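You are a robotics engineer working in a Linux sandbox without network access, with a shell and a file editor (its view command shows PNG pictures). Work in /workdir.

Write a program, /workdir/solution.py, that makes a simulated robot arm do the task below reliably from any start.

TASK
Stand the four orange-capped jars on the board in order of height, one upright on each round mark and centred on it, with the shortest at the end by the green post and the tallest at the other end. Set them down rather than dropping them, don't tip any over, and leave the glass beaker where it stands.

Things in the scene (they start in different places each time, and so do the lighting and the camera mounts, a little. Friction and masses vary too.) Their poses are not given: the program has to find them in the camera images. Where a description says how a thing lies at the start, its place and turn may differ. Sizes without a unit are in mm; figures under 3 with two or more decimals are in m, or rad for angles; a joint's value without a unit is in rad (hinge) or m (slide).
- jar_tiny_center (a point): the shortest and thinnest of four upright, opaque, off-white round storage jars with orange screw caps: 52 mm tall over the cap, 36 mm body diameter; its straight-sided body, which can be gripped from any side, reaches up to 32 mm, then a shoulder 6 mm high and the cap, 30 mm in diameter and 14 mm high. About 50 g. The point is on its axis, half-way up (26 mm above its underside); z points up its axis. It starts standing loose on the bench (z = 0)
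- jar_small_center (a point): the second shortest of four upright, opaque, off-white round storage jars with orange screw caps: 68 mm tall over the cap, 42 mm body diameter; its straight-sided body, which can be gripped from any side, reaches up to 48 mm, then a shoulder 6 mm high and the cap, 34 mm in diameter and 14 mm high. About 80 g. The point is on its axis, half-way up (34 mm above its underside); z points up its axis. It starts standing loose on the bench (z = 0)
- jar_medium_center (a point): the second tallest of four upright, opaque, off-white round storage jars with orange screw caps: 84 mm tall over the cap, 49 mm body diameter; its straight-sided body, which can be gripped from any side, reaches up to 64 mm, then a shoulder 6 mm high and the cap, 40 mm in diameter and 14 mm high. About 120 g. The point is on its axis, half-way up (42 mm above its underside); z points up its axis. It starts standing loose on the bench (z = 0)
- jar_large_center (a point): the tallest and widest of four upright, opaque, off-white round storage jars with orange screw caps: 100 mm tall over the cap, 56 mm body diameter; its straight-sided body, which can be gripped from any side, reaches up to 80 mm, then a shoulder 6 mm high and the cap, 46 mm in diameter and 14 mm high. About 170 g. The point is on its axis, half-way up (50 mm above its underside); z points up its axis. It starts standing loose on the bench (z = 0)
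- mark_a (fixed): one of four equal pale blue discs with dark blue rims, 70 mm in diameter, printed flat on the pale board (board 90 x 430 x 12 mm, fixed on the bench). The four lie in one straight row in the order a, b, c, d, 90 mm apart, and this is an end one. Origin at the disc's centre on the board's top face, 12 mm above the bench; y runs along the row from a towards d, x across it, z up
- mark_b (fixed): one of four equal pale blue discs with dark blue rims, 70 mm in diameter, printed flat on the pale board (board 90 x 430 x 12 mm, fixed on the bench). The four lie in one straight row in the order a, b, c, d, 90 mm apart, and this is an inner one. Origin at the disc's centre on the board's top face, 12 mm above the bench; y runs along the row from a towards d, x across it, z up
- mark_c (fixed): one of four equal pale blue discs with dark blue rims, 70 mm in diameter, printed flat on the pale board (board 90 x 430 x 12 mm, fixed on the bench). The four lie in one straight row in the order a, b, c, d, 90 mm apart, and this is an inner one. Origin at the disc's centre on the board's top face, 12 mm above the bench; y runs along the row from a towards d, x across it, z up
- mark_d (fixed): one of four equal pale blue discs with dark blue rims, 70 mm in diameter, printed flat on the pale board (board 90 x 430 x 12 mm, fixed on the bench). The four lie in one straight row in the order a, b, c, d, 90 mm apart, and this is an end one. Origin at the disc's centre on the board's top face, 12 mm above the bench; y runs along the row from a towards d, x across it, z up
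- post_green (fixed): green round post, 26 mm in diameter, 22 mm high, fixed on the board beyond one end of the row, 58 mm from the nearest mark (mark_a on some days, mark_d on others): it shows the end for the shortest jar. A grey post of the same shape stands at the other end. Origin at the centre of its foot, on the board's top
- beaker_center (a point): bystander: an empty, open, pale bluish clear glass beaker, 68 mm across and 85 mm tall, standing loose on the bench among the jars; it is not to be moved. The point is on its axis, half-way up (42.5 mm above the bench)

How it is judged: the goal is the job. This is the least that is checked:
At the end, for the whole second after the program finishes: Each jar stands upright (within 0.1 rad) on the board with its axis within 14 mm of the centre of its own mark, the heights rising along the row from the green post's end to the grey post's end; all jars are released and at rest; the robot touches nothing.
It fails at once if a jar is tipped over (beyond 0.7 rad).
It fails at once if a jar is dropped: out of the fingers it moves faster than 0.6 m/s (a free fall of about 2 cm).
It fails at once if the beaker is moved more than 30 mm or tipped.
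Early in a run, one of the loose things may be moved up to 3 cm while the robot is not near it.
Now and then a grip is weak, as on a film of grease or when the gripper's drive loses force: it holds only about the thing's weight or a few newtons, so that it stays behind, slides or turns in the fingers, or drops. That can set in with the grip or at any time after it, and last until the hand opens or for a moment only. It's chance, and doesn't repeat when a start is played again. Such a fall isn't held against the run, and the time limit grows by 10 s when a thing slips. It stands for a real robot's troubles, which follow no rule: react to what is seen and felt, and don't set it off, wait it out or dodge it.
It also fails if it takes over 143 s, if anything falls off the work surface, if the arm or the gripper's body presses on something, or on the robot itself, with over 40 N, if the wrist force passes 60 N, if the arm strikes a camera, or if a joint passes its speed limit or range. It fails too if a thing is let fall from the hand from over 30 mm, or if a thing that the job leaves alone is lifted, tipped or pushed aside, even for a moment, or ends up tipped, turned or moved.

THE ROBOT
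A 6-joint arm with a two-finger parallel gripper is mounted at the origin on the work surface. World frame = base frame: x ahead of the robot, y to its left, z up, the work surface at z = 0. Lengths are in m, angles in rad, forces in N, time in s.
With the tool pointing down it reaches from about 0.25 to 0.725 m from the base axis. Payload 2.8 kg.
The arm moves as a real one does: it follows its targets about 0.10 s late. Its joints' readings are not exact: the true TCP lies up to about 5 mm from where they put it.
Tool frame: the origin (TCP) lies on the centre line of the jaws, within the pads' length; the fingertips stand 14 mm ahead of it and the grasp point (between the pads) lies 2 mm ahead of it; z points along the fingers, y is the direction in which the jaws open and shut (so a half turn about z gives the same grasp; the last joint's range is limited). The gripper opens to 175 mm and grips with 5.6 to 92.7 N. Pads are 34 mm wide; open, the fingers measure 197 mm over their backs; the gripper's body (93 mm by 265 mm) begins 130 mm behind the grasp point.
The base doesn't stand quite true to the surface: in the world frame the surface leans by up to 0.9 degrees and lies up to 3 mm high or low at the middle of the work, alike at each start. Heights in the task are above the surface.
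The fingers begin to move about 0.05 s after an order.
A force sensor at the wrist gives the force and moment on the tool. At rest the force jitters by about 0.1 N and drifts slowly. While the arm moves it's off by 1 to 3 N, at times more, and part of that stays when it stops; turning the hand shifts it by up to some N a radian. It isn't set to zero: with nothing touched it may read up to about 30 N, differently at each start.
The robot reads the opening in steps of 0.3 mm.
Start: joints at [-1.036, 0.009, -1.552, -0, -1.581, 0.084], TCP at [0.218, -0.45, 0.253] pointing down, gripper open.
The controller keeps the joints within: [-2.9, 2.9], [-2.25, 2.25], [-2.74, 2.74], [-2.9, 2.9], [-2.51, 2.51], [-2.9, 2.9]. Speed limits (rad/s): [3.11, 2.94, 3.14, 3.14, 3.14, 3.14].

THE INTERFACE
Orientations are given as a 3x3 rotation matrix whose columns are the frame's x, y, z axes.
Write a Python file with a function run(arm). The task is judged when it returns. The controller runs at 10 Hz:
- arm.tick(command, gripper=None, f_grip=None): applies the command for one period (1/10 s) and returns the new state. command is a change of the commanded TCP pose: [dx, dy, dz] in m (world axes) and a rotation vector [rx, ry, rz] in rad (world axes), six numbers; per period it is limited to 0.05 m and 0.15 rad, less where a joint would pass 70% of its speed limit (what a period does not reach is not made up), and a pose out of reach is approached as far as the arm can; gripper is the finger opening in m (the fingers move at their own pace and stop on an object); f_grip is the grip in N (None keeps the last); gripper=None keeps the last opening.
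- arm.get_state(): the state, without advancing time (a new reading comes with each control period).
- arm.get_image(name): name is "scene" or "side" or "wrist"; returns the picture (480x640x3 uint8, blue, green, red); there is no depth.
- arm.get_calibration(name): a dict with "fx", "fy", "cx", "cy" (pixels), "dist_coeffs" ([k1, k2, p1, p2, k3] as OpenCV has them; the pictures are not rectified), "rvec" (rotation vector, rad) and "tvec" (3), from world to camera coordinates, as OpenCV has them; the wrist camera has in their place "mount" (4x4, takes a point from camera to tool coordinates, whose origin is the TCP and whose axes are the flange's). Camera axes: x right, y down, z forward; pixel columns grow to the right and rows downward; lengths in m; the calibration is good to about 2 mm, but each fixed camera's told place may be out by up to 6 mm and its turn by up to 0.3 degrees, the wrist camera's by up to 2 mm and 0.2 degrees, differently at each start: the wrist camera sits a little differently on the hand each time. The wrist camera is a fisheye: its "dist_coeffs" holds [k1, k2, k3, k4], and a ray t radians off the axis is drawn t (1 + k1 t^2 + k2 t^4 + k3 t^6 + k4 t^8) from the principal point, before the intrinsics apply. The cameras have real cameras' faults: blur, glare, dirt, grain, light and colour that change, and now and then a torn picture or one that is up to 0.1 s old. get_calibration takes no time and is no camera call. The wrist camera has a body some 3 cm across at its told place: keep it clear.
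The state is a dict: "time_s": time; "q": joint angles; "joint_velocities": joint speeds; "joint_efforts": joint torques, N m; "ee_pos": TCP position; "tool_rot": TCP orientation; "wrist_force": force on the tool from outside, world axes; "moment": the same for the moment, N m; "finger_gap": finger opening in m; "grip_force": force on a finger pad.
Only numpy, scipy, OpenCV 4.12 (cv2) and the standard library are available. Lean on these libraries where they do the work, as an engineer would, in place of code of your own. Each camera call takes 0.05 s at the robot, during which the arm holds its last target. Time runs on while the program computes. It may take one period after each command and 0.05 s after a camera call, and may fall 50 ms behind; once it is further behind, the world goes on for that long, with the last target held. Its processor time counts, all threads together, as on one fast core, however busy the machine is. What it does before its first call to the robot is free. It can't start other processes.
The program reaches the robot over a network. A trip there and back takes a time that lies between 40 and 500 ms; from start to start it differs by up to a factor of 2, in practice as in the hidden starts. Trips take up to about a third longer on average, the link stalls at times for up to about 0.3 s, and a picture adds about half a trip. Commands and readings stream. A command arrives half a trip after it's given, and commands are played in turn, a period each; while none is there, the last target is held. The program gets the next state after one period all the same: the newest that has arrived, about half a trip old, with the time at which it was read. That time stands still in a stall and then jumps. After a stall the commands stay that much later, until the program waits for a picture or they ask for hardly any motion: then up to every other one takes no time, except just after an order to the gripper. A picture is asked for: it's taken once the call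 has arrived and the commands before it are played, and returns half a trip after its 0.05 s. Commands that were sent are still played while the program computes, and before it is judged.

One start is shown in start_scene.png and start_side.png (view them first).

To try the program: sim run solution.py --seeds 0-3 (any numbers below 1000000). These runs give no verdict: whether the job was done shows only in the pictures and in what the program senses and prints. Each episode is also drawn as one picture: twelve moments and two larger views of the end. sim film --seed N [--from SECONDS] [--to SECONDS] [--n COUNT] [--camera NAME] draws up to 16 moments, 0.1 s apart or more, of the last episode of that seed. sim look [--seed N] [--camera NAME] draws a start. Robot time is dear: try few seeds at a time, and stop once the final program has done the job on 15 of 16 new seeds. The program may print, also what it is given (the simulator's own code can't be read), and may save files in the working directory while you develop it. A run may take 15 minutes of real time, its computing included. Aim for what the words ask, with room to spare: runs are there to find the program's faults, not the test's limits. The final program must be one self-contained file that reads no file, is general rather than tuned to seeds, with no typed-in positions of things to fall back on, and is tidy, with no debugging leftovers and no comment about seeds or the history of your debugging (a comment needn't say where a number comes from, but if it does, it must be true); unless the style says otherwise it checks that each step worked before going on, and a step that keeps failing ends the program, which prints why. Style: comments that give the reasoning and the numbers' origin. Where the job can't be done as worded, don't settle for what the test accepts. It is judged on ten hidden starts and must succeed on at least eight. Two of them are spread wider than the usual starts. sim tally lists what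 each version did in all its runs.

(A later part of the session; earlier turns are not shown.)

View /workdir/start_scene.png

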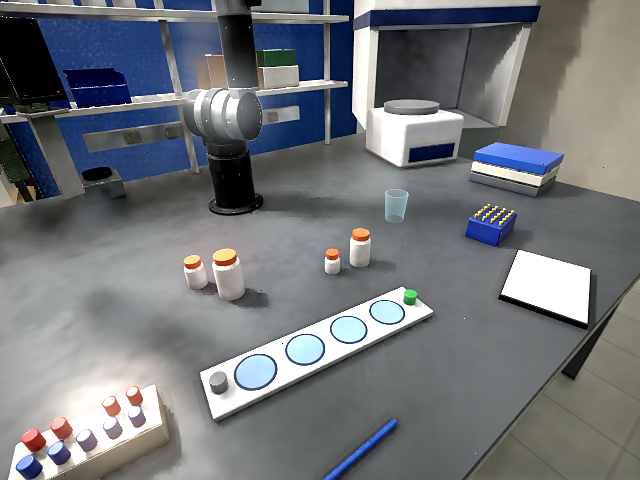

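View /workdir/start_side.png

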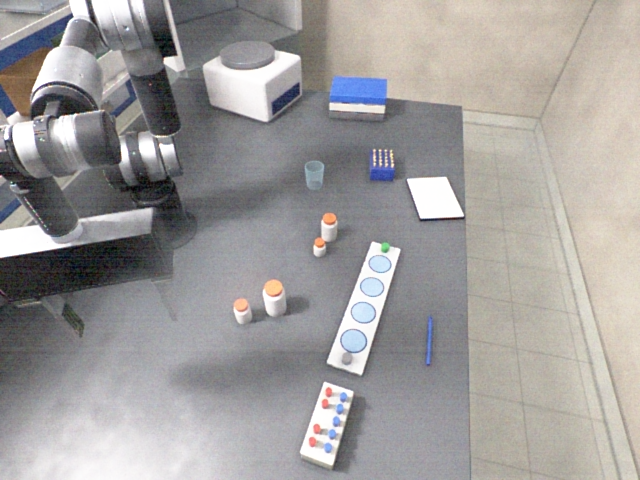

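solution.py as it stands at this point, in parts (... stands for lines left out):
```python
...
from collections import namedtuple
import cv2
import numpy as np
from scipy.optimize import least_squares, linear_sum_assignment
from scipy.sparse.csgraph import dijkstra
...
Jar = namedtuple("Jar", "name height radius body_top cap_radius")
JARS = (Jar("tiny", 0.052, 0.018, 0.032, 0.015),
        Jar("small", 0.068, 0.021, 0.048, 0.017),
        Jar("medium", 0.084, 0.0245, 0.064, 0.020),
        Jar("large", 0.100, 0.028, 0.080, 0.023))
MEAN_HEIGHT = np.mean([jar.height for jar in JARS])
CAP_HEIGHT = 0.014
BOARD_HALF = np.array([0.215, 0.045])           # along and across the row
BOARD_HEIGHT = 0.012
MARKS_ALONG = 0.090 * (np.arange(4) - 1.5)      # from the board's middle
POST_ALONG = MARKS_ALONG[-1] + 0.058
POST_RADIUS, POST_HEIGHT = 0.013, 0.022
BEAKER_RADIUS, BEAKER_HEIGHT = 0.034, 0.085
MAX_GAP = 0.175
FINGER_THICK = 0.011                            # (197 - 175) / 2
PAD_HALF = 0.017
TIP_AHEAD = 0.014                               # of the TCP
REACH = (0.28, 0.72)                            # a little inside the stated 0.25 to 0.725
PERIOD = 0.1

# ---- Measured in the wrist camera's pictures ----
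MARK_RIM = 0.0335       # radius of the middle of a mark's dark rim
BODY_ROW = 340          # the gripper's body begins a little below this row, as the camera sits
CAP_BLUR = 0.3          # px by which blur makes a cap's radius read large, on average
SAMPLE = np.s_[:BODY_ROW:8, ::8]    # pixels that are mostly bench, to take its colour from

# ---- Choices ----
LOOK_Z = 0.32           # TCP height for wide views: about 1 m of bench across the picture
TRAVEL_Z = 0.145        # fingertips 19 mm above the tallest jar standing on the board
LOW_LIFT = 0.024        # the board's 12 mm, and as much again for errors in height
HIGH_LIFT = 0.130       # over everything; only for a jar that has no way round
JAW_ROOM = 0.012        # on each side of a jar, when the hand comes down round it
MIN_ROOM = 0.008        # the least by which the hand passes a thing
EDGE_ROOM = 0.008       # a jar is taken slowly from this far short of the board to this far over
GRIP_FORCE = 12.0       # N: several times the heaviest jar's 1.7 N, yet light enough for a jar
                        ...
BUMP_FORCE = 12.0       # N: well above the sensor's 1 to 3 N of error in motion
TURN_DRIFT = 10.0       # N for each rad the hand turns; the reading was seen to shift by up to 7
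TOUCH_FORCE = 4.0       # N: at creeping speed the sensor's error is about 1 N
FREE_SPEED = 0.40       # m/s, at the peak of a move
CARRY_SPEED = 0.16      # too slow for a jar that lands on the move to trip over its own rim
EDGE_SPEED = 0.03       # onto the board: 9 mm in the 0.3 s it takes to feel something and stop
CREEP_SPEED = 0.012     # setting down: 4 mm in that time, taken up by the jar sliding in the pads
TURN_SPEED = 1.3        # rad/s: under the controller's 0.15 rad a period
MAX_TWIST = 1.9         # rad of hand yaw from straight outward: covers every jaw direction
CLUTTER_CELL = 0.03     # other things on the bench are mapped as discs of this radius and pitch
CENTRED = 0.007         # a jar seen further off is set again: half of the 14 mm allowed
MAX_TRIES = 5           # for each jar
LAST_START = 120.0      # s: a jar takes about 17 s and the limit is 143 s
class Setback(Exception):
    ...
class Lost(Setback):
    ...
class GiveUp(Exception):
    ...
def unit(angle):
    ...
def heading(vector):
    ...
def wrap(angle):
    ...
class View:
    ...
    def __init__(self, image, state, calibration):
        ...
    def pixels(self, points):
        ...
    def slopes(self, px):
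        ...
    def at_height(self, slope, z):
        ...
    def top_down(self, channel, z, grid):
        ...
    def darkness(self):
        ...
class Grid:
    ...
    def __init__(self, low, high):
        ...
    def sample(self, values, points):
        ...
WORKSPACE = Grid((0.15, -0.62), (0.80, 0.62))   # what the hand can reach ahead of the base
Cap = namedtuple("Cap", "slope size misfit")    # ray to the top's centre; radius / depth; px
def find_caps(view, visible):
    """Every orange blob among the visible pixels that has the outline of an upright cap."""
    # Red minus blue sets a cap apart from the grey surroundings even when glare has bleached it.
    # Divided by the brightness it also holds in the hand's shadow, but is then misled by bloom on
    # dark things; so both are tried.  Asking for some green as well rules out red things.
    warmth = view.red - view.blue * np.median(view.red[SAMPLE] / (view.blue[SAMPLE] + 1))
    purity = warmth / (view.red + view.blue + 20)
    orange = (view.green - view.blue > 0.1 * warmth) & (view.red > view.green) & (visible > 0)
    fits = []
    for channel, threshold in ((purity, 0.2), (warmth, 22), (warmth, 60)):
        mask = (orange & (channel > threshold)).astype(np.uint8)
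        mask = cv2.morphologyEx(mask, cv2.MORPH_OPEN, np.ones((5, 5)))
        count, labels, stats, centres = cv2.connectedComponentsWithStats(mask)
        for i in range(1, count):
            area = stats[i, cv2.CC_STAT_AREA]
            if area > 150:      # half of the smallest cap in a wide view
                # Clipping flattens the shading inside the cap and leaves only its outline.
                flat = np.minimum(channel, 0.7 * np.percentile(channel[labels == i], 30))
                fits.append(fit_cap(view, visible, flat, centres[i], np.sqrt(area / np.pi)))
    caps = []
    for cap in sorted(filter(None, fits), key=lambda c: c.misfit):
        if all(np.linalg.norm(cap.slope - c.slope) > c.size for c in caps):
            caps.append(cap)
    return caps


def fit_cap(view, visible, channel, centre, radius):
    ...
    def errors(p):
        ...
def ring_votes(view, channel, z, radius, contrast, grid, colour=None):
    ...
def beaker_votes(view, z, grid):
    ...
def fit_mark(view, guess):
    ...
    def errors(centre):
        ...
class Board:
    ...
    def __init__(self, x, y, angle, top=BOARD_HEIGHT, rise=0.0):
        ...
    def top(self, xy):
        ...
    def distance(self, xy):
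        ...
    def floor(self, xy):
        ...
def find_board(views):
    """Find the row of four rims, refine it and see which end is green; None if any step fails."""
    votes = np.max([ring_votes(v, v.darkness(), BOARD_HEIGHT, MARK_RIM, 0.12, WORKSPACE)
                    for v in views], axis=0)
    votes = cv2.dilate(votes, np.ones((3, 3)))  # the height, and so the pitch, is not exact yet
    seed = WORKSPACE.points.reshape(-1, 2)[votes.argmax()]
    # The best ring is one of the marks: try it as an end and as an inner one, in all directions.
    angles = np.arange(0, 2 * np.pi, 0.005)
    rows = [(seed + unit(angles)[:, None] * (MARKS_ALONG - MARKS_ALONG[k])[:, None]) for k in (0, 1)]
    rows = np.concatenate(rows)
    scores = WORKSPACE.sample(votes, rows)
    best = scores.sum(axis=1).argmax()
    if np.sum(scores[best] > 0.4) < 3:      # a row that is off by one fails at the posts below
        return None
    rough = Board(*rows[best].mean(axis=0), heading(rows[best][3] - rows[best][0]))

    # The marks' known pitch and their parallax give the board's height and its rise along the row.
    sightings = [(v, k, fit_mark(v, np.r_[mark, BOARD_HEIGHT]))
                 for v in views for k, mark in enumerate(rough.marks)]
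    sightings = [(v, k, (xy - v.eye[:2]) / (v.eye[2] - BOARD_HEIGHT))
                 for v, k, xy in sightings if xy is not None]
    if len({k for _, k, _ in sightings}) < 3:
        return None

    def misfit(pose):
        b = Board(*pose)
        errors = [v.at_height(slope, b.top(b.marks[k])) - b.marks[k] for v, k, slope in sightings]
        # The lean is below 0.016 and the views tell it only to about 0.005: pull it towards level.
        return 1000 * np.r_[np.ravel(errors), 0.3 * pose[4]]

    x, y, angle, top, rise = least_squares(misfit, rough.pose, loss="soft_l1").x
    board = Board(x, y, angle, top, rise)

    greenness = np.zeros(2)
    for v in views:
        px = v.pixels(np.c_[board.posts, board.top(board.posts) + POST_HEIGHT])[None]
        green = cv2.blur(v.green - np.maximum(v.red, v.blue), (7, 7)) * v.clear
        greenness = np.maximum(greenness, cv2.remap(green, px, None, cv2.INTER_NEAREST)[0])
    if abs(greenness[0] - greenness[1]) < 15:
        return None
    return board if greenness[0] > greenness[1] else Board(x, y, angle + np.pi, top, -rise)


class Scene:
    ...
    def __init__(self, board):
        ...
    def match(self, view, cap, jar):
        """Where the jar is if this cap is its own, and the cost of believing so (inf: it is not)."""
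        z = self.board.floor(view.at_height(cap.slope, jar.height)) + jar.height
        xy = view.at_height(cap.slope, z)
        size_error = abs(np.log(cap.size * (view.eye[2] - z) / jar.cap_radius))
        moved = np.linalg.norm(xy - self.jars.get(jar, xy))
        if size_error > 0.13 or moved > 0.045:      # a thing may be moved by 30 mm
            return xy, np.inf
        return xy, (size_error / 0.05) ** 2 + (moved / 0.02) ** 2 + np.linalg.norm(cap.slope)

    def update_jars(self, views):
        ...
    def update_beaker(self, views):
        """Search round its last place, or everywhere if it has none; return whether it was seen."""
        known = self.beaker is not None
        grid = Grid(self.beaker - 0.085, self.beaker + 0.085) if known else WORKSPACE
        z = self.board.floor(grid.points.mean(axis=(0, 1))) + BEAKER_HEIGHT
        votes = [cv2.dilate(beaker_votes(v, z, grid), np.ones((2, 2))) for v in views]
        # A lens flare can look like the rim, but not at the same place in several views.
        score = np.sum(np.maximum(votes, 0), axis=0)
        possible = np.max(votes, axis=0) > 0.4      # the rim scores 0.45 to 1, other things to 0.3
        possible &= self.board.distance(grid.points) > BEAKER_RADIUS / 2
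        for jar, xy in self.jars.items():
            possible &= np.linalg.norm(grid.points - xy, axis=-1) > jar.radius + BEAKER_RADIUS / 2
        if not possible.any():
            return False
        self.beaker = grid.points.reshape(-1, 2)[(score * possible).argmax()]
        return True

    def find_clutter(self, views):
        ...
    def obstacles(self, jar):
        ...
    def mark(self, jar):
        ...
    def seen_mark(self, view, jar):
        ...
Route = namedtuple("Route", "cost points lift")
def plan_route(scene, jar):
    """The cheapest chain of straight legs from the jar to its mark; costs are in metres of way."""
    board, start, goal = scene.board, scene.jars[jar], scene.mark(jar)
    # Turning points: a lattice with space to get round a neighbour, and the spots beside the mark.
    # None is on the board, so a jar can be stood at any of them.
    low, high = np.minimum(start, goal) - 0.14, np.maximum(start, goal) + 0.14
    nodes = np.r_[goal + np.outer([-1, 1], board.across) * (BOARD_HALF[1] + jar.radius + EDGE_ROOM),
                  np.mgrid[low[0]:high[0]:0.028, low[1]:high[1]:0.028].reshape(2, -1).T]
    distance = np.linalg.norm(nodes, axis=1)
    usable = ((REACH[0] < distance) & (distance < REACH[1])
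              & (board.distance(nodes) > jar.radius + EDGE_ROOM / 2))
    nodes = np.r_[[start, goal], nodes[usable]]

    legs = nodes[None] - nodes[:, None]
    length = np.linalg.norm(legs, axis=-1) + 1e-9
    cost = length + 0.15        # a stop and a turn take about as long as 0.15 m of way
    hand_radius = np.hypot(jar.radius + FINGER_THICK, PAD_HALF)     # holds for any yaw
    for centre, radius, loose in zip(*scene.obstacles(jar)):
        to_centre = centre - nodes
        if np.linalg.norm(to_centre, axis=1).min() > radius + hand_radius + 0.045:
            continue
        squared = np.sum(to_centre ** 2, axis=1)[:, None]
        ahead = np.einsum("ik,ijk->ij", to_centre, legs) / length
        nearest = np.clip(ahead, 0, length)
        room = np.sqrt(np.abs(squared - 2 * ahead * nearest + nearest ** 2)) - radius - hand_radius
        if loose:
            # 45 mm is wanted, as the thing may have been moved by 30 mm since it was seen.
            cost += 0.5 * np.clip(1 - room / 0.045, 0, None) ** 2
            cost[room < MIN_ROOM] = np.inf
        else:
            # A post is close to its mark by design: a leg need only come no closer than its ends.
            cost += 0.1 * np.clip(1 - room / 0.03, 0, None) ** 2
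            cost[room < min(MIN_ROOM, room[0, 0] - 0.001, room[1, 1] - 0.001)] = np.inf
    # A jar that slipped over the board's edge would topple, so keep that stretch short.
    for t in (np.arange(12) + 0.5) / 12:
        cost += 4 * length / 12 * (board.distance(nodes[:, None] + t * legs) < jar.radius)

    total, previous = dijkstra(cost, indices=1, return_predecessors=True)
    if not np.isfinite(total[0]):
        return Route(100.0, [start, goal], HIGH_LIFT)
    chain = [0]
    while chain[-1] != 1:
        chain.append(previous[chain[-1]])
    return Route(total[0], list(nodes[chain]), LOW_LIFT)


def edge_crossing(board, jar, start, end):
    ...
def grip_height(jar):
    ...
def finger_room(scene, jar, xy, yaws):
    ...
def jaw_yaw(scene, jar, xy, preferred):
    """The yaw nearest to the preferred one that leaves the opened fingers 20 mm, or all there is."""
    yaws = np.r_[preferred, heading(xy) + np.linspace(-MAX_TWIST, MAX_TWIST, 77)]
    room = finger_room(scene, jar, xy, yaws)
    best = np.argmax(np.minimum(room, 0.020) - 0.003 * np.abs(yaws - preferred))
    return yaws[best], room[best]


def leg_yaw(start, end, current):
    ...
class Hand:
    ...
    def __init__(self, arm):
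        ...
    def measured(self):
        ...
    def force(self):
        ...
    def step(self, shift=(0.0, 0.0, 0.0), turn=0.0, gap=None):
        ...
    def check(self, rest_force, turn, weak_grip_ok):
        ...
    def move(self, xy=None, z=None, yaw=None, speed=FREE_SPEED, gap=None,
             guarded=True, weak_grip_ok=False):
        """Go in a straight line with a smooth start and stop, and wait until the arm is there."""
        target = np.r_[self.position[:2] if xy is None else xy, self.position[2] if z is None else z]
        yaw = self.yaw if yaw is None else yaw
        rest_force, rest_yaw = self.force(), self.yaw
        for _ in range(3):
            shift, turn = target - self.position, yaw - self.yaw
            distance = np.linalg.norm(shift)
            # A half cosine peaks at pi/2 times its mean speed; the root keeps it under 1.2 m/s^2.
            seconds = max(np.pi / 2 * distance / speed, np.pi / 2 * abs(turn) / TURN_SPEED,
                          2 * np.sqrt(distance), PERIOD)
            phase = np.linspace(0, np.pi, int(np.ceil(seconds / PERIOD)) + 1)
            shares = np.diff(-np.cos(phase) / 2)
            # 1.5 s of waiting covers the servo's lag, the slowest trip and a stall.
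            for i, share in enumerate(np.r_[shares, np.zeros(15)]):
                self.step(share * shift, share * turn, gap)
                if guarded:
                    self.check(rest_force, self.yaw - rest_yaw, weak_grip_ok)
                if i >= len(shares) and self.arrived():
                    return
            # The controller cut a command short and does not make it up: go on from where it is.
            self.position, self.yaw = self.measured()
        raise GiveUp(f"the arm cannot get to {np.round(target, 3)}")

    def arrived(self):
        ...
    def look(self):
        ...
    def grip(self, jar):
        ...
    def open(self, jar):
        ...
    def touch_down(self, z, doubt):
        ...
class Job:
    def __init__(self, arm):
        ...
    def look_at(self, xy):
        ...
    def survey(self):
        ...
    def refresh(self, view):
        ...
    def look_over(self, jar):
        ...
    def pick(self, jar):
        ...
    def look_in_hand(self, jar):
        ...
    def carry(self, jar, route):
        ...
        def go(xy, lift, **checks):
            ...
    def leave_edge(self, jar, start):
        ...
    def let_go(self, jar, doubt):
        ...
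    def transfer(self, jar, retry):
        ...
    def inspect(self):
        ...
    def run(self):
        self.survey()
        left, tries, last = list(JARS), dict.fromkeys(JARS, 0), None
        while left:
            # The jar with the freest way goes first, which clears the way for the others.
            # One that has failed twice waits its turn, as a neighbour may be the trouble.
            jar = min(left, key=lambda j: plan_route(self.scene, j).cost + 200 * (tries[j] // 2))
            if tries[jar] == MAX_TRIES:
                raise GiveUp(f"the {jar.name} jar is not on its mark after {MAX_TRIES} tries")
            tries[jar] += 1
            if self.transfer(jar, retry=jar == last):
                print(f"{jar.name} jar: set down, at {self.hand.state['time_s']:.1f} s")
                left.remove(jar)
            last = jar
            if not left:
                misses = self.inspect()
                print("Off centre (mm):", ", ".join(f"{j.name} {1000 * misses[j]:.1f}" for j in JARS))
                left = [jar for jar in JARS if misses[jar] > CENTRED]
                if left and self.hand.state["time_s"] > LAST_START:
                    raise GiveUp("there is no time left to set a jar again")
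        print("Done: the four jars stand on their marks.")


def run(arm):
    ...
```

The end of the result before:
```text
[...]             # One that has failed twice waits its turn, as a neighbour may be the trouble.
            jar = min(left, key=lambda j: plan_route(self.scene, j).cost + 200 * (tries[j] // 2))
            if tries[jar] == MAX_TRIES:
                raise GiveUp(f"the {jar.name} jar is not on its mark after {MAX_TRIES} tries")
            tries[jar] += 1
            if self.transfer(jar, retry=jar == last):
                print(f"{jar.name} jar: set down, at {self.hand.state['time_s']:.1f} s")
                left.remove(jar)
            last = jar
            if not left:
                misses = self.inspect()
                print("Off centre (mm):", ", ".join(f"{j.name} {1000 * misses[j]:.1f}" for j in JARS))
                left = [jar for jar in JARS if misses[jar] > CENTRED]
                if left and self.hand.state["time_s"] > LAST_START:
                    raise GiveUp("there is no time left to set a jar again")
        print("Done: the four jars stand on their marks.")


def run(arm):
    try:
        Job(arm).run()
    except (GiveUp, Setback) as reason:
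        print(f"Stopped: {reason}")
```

```bash
cd /workdir; python3 - <<'E'
s=open('solution.py').read()
def rep(a,b):
    global s
    assert s.count(a)==1,(a,s.count(a)); s=s.replace(a,b)
rep("# half of the smallest cap","# a third of the smallest cap")
rep("# the rim scores 0.45 to 1, other things to 0.3","# the rim scores 0.45 to 1, the rest about 0.3")
rep("the root keeps it under 1.2 m/s^2","the root limits it to 1.2 m/s^2")
rep("# the gripper's body begins a little below this row, as the camera sits","# the gripper's body hides the picture from row 347 to 359 on, by the mount")
rep("""        cost += 4 * length / 12 * (board.distance(nodes[:, None] + t * legs) < jar.radius)
""","""        points = nodes[:, None] + t * legs
        cost += 4 * length / 12 * (board.distance(points) < jar.radius)
        cost[np.linalg.norm(points, axis=-1) < min(REACH[0], np.linalg.norm(start) - 0.01)] = np.inf
""")
rep("""    # A jar that slipped over the board's edge would topple, so keep that stretch short.
""","""    # A jar that slipped over the board's edge would topple, so keep that stretch short.
    # And no leg may cut in towards the robot's base.
""")
rep("""    rows = [(seed + unit(angles)[:, None] * (MARKS_ALONG - MARKS_ALONG[k])[:, None]) for k in (0, 1)]
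    rows = np.concatenate(rows)
""","""    rows = np.concatenate([seed + unit(angles)[:, None] * (MARKS_ALONG - MARKS_ALONG[k])[:, None]
                           for k in (0, 1)])
""")
rep("Where the jar is if this cap is its own, and the cost of believing so (inf: it is not).","Where the jar is if this cap is its own, and the cost of believing so (inf if not).")
rep("The yaw nearest to the preferred one that leaves the opened fingers 20 mm, or all there is.","The yaw nearest the preferred one that leaves the open fingers 20 mm, or all there is.")
rep("""        target = np.r_[self.position[:2] if xy is None else xy, self.position[2] if z is None else z]
""","""        target = np.r_[self.position[:2] if xy is None else xy,
                       self.position[2] if z is None else z]
""")
rep("""                print("Off centre (mm):", ", ".join(f"{j.name} {1000 * misses[j]:.1f}" for j in JARS))
""","""                print("Off centre:", ", ".join(f"{j.name} {1000 * misses[j]:.1f} mm" for j in JARS))
""")
open('solution.py','w').write(s)
E
awk 'length>100{print FNR": "length}' solution.py; sed -n 298,585p solution.py; sim run solution.py --seeds 100-107
```

```text
    def top(self, xy):
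        return self.pose[3] + self.pose[4] * ((xy - self.centre) @ self.along)

    def distance(self, xy):
        """From points to the board's outline; negative on the board."""
        out = np.abs((xy - self.centre) @ np.c_[self.along, self.across]) - BOARD_HALF
        return np.linalg.norm(np.maximum(out, 0), axis=-1) + np.minimum(out.max(axis=-1), 0)

    def floor(self, xy):
        """Height of whatever a thing at xy stands on."""
        return self.top(xy) - (BOARD_HEIGHT if self.distance(xy) > 0 else 0)


def find_board(views):
    """Find the row of four rims, refine it and see which end is green; None if any step fails."""
    votes = np.max([ring_votes(v, v.darkness(), BOARD_HEIGHT, MARK_RIM, 0.12, WORKSPACE)
                    for v in views], axis=0)
    votes = cv2.dilate(votes, np.ones((3, 3)))  # the height, and so the pitch, is not exact yet
    seed = WORKSPACE.points.reshape(-1, 2)[votes.argmax()]
    # The best ring is one of the marks: try it as an end and as an inner one, in all directions.
    angles = np.arange(0, 2 * np.pi, 0.005)
    rows = np.concatenate([seed + unit(angles)[:, None] * (MARKS_ALONG - MARKS_ALONG[k])[:, None]
                           for k in (0, 1)])
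    scores = WORKSPACE.sample(votes, rows)
    best = scores.sum(axis=1).argmax()
    if np.sum(scores[best] > 0.4) < 3:      # a row that is off by one fails at the posts below
        return None
    rough = Board(*rows[best].mean(axis=0), heading(rows[best][3] - rows[best][0]))

    # The marks' known pitch and their parallax give the board's height and its rise along the row.
    sightings = [(v, k, fit_mark(v, np.r_[mark, BOARD_HEIGHT]))
                 for v in views for k, mark in enumerate(rough.marks)]
    sightings = [(v, k, (xy - v.eye[:2]) / (v.eye[2] - BOARD_HEIGHT))
                 for v, k, xy in sightings if xy is not None]
    if len({k for _, k, _ in sightings}) < 3:
        return None

    def misfit(pose):
        b = Board(*pose)
        errors = [v.at_height(slope, b.top(b.marks[k])) - b.marks[k] for v, k, slope in sightings]
        # The lean is below 0.016 and the views tell it only to about 0.005: pull it towards level.
        return 1000 * np.r_[np.ravel(errors), 0.3 * pose[4]]

    x, y, angle, top, rise = least_squares(misfit, rough.pose, loss="soft_l1").x
    board = Board(x, y, angle, top, rise)

    greenness = np.zeros(2)
    for v in views:
        px = v.pixels(np.c_[board.posts, board.top(board.posts) + POST_HEIGHT])[None]
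        green = cv2.blur(v.green - np.maximum(v.red, v.blue), (7, 7)) * v.clear
        greenness = np.maximum(greenness, cv2.remap(green, px, None, cv2.INTER_NEAREST)[0])
    if abs(greenness[0] - greenness[1]) < 15:
        return None
    return board if greenness[0] > greenness[1] else Board(x, y, angle + np.pi, top, -rise)


class Scene:
    """Where things were last seen."""

    def __init__(self, board):
        self.board = board
        self.jars = {}
        self.beaker = None
        self.clutter = np.zeros((0, 2))

    def match(self, view, cap, jar):
        """Where the jar is if this cap is its own, and the cost of believing so (inf if not)."""
        z = self.board.floor(view.at_height(cap.slope, jar.height)) + jar.height
        xy = view.at_height(cap.slope, z)
        size_error = abs(np.log(cap.size * (view.eye[2] - z) / jar.cap_radius))
        moved = np.linalg.norm(xy - self.jars.get(jar, xy))
        if size_error > 0.13 or moved > 0.045:      # a thing may be moved by 30 mm
            return xy, np.inf
        return xy, (size_error / 0.05) ** 2 + (moved / 0.02) ** 2 + np.linalg.norm(cap.slope)

    def update_jars(self, views):
        """Take each jar from the view that sees it most squarely; return the jars seen."""
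        sightings, places = [], []
        for view, cap in sorted(((v, c) for v in views for c in find_caps(v, v.clear)),
                                key=lambda s: np.linalg.norm(s[1].slope) + 0.3 * s[1].misfit):
            xy = view.at_height(cap.slope, MEAN_HEIGHT)
            if all(np.linalg.norm(xy - place) > 0.045 for place in places):
                sightings.append([self.match(view, cap, jar) for jar in JARS])
                places.append(xy)
        # The caps look about 15 % apart in size and the light can shift a size by 5 %, so the
        # names are given out together, not one by one.
        costs = np.array([[cost for _, cost in row] for row in sightings]).reshape(-1, len(JARS))
        seen = {JARS[k]: sightings[i][k][0]
                for i, k in zip(*linear_sum_assignment(np.minimum(costs, 20)))
                if np.isfinite(costs[i, k])}
        self.jars.update(seen)
        return set(seen)

    def update_beaker(self, views):
        """Search round its last place, or everywhere if it has none; return whether it was seen."""
        known = self.beaker is not None
        grid = Grid(self.beaker - 0.085, self.beaker + 0.085) if known else WORKSPACE
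        z = self.board.floor(grid.points.mean(axis=(0, 1))) + BEAKER_HEIGHT
        votes = [cv2.dilate(beaker_votes(v, z, grid), np.ones((2, 2))) for v in views]
        # A lens flare can look like the rim, but not at the same place in several views.
        score = np.sum(np.maximum(votes, 0), axis=0)
        possible = np.max(votes, axis=0) > 0.4      # the rim scores 0.45 to 1, the rest about 0.3
        possible &= self.board.distance(grid.points) > BEAKER_RADIUS / 2
        for jar, xy in self.jars.items():
            possible &= np.linalg.norm(grid.points - xy, axis=-1) > jar.radius + BEAKER_RADIUS / 2
        if not possible.any():
            return False
        self.beaker = grid.points.reshape(-1, 2)[(score * possible).argmax()]
        return True

    def find_clutter(self, views):
        """Mark the deep blue and red things that are no part of the job, such as tube racks."""
        points = []
        for v in views:
            vivid = ((v.blue - np.maximum(v.red, v.green) > 30)
                     | ((v.red - v.green > 45) & (v.green - v.blue < 5))) & (v.clear > 0)
            vivid = cv2.erode(vivid.astype(np.uint8), np.ones((4, 4)))
            px = 3 * np.argwhere(vivid[::3, ::3])[:, ::-1]
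            if len(px):
                points.extend(v.at_height(v.slopes(px), MEAN_HEIGHT / 2))   # height unknown
        points = np.reshape(points, (-1, 2))
        keep = self.board.distance(points) > 0.04
        for xy in (*self.jars.values(), self.beaker):
            keep &= np.linalg.norm(points - xy, axis=1) > 0.08
        self.clutter = CLUTTER_CELL * np.unique(np.round(points[keep] / CLUTTER_CELL), axis=0)

    def obstacles(self, jar):
        """Everything that stands up, apart from this jar: centres, radii and which are loose."""
        discs = [(*xy, other.radius, 1) for other, xy in self.jars.items() if other != jar]
        discs += [(*self.beaker, BEAKER_RADIUS, 1)]
        discs += [(*xy, POST_RADIUS, 0) for xy in self.board.posts]
        discs = np.array(discs + [(*xy, CLUTTER_CELL, 0) for xy in self.clutter])
        return discs[:, :2], discs[:, 2], discs[:, 3] > 0

    def mark(self, jar):
        return self.board.marks[JARS.index(jar)]

    def seen_mark(self, view, jar):
        """The jar's mark as this view shows it, or as surveyed if its rim cannot be made out."""
        mark = self.mark(jar)
        seen = fit_mark(view, np.r_[mark, self.board.top(mark)])
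        return mark if seen is None else seen


# ====================================== Planning ======================================

Route = namedtuple("Route", "cost points lift")


def plan_route(scene, jar):
    """The cheapest chain of straight legs from the jar to its mark; costs are in metres of way."""
    board, start, goal = scene.board, scene.jars[jar], scene.mark(jar)
    # Turning points: a lattice with space to get round a neighbour, and the spots beside the mark.
    # None is on the board, so a jar can be stood at any of them.
    low, high = np.minimum(start, goal) - 0.14, np.maximum(start, goal) + 0.14
    nodes = np.r_[goal + np.outer([-1, 1], board.across) * (BOARD_HALF[1] + jar.radius + EDGE_ROOM),
                  np.mgrid[low[0]:high[0]:0.028, low[1]:high[1]:0.028].reshape(2, -1).T]
    distance = np.linalg.norm(nodes, axis=1)
    usable = ((REACH[0] < distance) & (distance < REACH[1])
              & (board.distance(nodes) > jar.radius + EDGE_ROOM / 2))
    nodes = np.r_[[start, goal], nodes[usable]]

    legs = nodes[None] - nodes[:, None]
    length = np.linalg.norm(legs, axis=-1) + 1e-9
    cost = length + 0.15        # a stop and a turn take about as long as 0.15 m of way
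    hand_radius = np.hypot(jar.radius + FINGER_THICK, PAD_HALF)     # holds for any yaw
    for centre, radius, loose in zip(*scene.obstacles(jar)):
        to_centre = centre - nodes
        if np.linalg.norm(to_centre, axis=1).min() > radius + hand_radius + 0.045:
            continue
        squared = np.sum(to_centre ** 2, axis=1)[:, None]
        ahead = np.einsum("ik,ijk->ij", to_centre, legs) / length
        nearest = np.clip(ahead, 0, length)
        room = np.sqrt(np.abs(squared - 2 * ahead * nearest + nearest ** 2)) - radius - hand_radius
        if loose:
            # 45 mm is wanted, as the thing may have been moved by 30 mm since it was seen.
            cost += 0.5 * np.clip(1 - room / 0.045, 0, None) ** 2
            cost[room < MIN_ROOM] = np.inf
        else:
            # A post is close to its mark by design: a leg need only come no closer than its ends.
            cost += 0.1 * np.clip(1 - room / 0.03, 0, None) ** 2
            cost[room < min(MIN_ROOM, room[0, 0] - 0.001, room[1, 1] - 0.001)] = np.inf
    # A jar that slipped over the board's edge would topple, so keep that stretch short.
    # And no leg may cut in towards the robot's base.
    for t in (np.arange(12) + 0.5) / 12:
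        points = nodes[:, None] + t * legs
        cost += 4 * length / 12 * (board.distance(points) < jar.radius)
        cost[np.linalg.norm(points, axis=-1) < min(REACH[0], np.linalg.norm(start) - 0.01)] = np.inf

    total, previous = dijkstra(cost, indices=1, return_predecessors=True)
    if not np.isfinite(total[0]):
        return Route(100.0, [start, goal], HIGH_LIFT)
    chain = [0]
    while chain[-1] != 1:
        chain.append(previous[chain[-1]])
    return Route(total[0], list(nodes[chain]), LOW_LIFT)


def edge_crossing(board, jar, start, end):
    """Where on a leg the jar is just short of the board and just over it; None if it never is."""
    way = np.linspace(start, end, 300)
    room = board.distance(way) - jar.radius
    if room[0] < -EDGE_ROOM or room.min() > EDGE_ROOM / 2:
        return None
    return way[np.argmax(room < EDGE_ROOM)], way[np.argmax(room <= max(-EDGE_ROOM, room.min()))]


def grip_height(jar):
    """TCP height above the jar's base: the pads cover 36 mm of the body (any deeper and the
    gripper would hide the cap from the camera), but the tips stay 12 mm off the bench."""
    return max(jar.body_top - 0.036, 0.012) + TIP_AHEAD


def finger_room(scene, jar, xy, yaws):
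    """Least distance from the opened fingers, round a jar at xy, to anything else; for each yaw."""
    centres, radii, _ = scene.obstacles(jar)
    x_axes, y_axes = unit(yaws), unit(yaws + np.pi / 2)
    backs = jar.radius + JAW_ROOM + FINGER_THICK
    x = np.abs(x_axes @ (centres - xy).T) - PAD_HALF
    y = np.abs(y_axes @ (centres - xy).T) - backs
    room = (np.hypot(np.maximum(x, 0), np.maximum(y, 0)) - radii).min(axis=1)
    # Round a short jar on the bench the fingertips are no higher than the board.
    if scene.board.distance(xy) > 0 and grip_height(jar) - TIP_AHEAD < 2 * BOARD_HEIGHT:
        for a, b in np.mgrid[-1:2, -1:2].reshape(2, -1).T:
            outline = xy + a * PAD_HALF * x_axes + b * backs * y_axes
            room = np.minimum(room, scene.board.distance(outline))
    return room


def jaw_yaw(scene, jar, xy, preferred):
    """The yaw nearest the preferred one that leaves the open fingers 20 mm, or all there is."""
    yaws = np.r_[preferred, heading(xy) + np.linspace(-MAX_TWIST, MAX_TWIST, 77)]
    room = finger_room(scene, jar, xy, yaws)
    best = np.argmax(np.minimum(room, 0.020) - 0.003 * np.abs(yaws - preferred))
    return yaws[best], room[best]


def leg_yaw(start, end, current):
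    """A yaw with the jaws in line with the leg: a jar that sinks to the bench is then pushed
    along between flat pads, where it cannot turn over as it could about the jaws' axis."""
    yaws = heading(end - start) + np.pi / 2 + np.pi * np.arange(-2, 2)
    twist = np.maximum(np.abs(yaws - heading(start)), np.abs(yaws - heading(end)))
    return yaws[np.argmin(np.abs(yaws - current) + 10 * np.maximum(twist - MAX_TWIST, 0))]


# ======================================= Moving =======================================

class Hand:
    """The arm, as a hand that points down and has a position and a yaw."""

    def __init__(self, arm):
        self.arm = arm
        self.calibration = arm.get_calibration("wrist")
        for _ in range(4):      # the arm sags by 1 mm as it starts up; let it recover
            self.state = arm.tick(np.zeros(6))
        # The commanded pose.  It has to be kept here, as the state lags behind the commands.
        self.position, self.yaw = self.measured()
        self.held_gap = None

    def measured(self):
        q = self.state["q"]
        rough = q[0] - q[5]     # the yaw of a hand that points down, without the wrap at pi
        yaw = rough + wrap(heading(np.asarray(self.state["tool_rot"])[:2, 0]) - rough)
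        return np.array(self.state["ee_pos"]), yaw

    def force(self):
        return np.array(self.state["wrist_force"])

    def step(self, shift=(0.0, 0.0, 0.0), turn=0.0, gap=None):
        self.state = self.arm.tick([*shift, 0.0, 0.0, turn], gap, GRIP_FORCE)
        self.position = self.position + shift
        self.yaw += turn

    def check(self, rest_force, turn, weak_grip_ok):
        """Raise if the hand has run into something or is losing its jar."""
        if np.linalg.norm(self.force() - rest_force) > BUMP_FORCE + TURN_DRIFT * abs(turn):
            raise Setback("the hand ran into something")
        if self.held_gap is None:
            return
        if abs(self.state["finger_gap"] - self.held_gap) > 0.002:
            raise Setback("its body has left the pads")
        if self.state["grip_force"] < 0.8 * GRIP_FORCE and not weak_grip_ok:
            raise Setback("the grip has gone weak")

    def move(self, xy=None, z=None, yaw=None, speed=FREE_SPEED, gap=None,
             guarded=True, weak_grip_ok=False):
        """Go in a straight line with a smooth start and stop, and wait until the arm is there."""
        target = np.r_[self.position[:2] if xy is None else xy,
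seed 100: ran (87.79 s, 2.77 s of it while the program computed)
  peaks (forces smoothed over 0.04 s; joint_speed as a share of its limit): {'wrist_N': 25.2, 'joint_speed': 0.4}
  printed:
    small jar: set down, at 22.5 s
    medium jar: set down, at 38.4 s
    tiny jar: set down, at 59.4 s
    large jar: set down, at 84.0 s
    Off centre: tiny 2.5 mm, small 2.3 mm, medium 3.0 mm, large 3.4 mm
    Done: the four jars stand on their marks.
seed 101: ran (94.46 s, 3.74 s of it while the program computed)
  peaks (forces smoothed over 0.04 s; joint_speed as a share of its limit): {'wrist_N': 15.22, 'joint_speed': 0.48}
  printed:
    medium jar, at 13.5 s: it has slipped in the fingers
    medium jar: its landing was not felt
    medium jar: set down, at 27.8 s
    tiny jar: set down, at 43.7 s
    large jar, at 51.2 s: it has slipped in the fingers
    large jar: its landing was not felt
    large jar: set down, at 69.1 s
    small jar: set down, at 90.7 s
    Off centre: tiny 2.5 mm, small 2.3 mm, medium 0.3 mm, large 3.6 mm
    Done: the four jars stand on their marks.
seed 102: ran (80.97 s, 2.27 s of it while the program computed)
  peaks (forces smoothed over 0.04 s; joint_speed as a share of its limit): {'wrist_N': 19.7, 'joint_speed': 0.57}
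  printed:
    small jar: set down, at 22.4 s
    large jar: set down, at 38.3 s
    medium jar: set down, at 58.7 s
    tiny jar: set down, at 77.2 s
    Off centre: tiny 1.7 mm, small 2.7 mm, medium 0.5 mm, large 3.1 mm
    Done: the four jars stand on their marks.
seed 103: ran (96.04 s, 4.15 s of it while the program computed)
  peaks (forces smoothed over 0.04 s; joint_speed as a share of its limit): {'wrist_N': 19.92, 'joint_speed': 0.53}
  printed:
    small jar: set down, at 25.8 s
    large jar: set down, at 44.5 s
    medium jar: set down, at 66.2 s
    tiny jar: set down, at 92.4 s
    Off centre: tiny 1.9 mm, small 2.9 mm, medium 1.9 mm, large 2.1 mm
    Done: the four jars stand on their marks.
seed 104: ran (78.65 s, 2.33 s of it while the program computed)
  peaks (forces smoothed over 0.04 s; joint_speed as a share of its limit): {'wrist_N': 22.34, 'joint_speed': 0.52}
  printed:
    medium jar: set down, at 21.7 s
    small jar: set down, at 37.3 s
    tiny jar: set down, at 56.7 s
    large jar: set down, at 74.7 s
    Off centre: tiny 1.8 mm, small 2.6 mm, medium 1.9 mm, large 2.8 mm
    Done: the four jars stand on their marks.
seed 105: ran (91.09 s, 2.59 s of it while the program computed)
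  peaks (forces smoothed over 0.04 s; joint_speed as a share of its limit): {'wrist_N': 25.74, 'joint_speed': 0.46}
  printed:
    small jar: set down, at 25.6 s
    tiny jar: set down, at 46.3 s
    medium jar: set down, at 65.0 s
    large jar: set down, at 87.5 s
    Off centre: tiny 3.0 mm, small 1.8 mm, medium 1.0 mm, large 0.8 mm
    Done: the four jars stand on their marks.
seed 106: ran (93.19 s, 2.95 s of it while the program computed)
  peaks (forces smoothed over 0.04 s; joint_speed as a share of its limit): {'wrist_N': 25.36, 'joint_speed': 0.41}
  printed:
    small jar, at 14.2 s: the grip has gone weak
    small jar: its landing was not felt
    small jar: set down, at 30.0 s
    tiny jar: its landing was not felt
    tiny jar: set down, at 48.0 s
    medium jar: set down, at 67.8 s
    large jar: set down, at 89.5 s
    Off centre: tiny 2.8 mm, small 2.6 mm, medium 0.6 mm, large 3.6 mm
    Done: the four jars stand on their marks.
seed 107: ran (90.01 s, 2.57 s of it while the program computed)
  peaks (forces smoothed over 0.04 s; joint_speed as a share of its limit): {'wrist_N': 24.81, 'joint_speed': 0.57}
  printed:
    large jar: set down, at 24.2 s
    small jar: set down, at 40.7 s
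    tiny jar, at 49.4 s: the grip has gone weak
    tiny jar: set down, at 67.7 s
    medium jar: set down, at 86.2 s
    Off centre: tiny 1.5 mm, small 2.5 mm, medium 1.8 mm, large 1.1 mm
    Done: the four jars stand on their marks.
seed 100 drawn, picture: /workdir/pics/film_32_100.png
seed 101 drawn, picture: /workdir/pics/film_32_101.png
seed 102 drawn, picture: /workdir/pics/film_32_102.png
seed 103 drawn, picture: /workdir/pics/film_32_103.png
seed 104 drawn, picture: /workdir/pics/film_32_104.png
seed 105 drawn, picture: /workdir/pics/film_32_105.png
seed 106 drawn, picture: /workdir/pics/film_32_106.png
seed 107 drawn, picture: /workdir/pics/film_32_107.png
8 run
```

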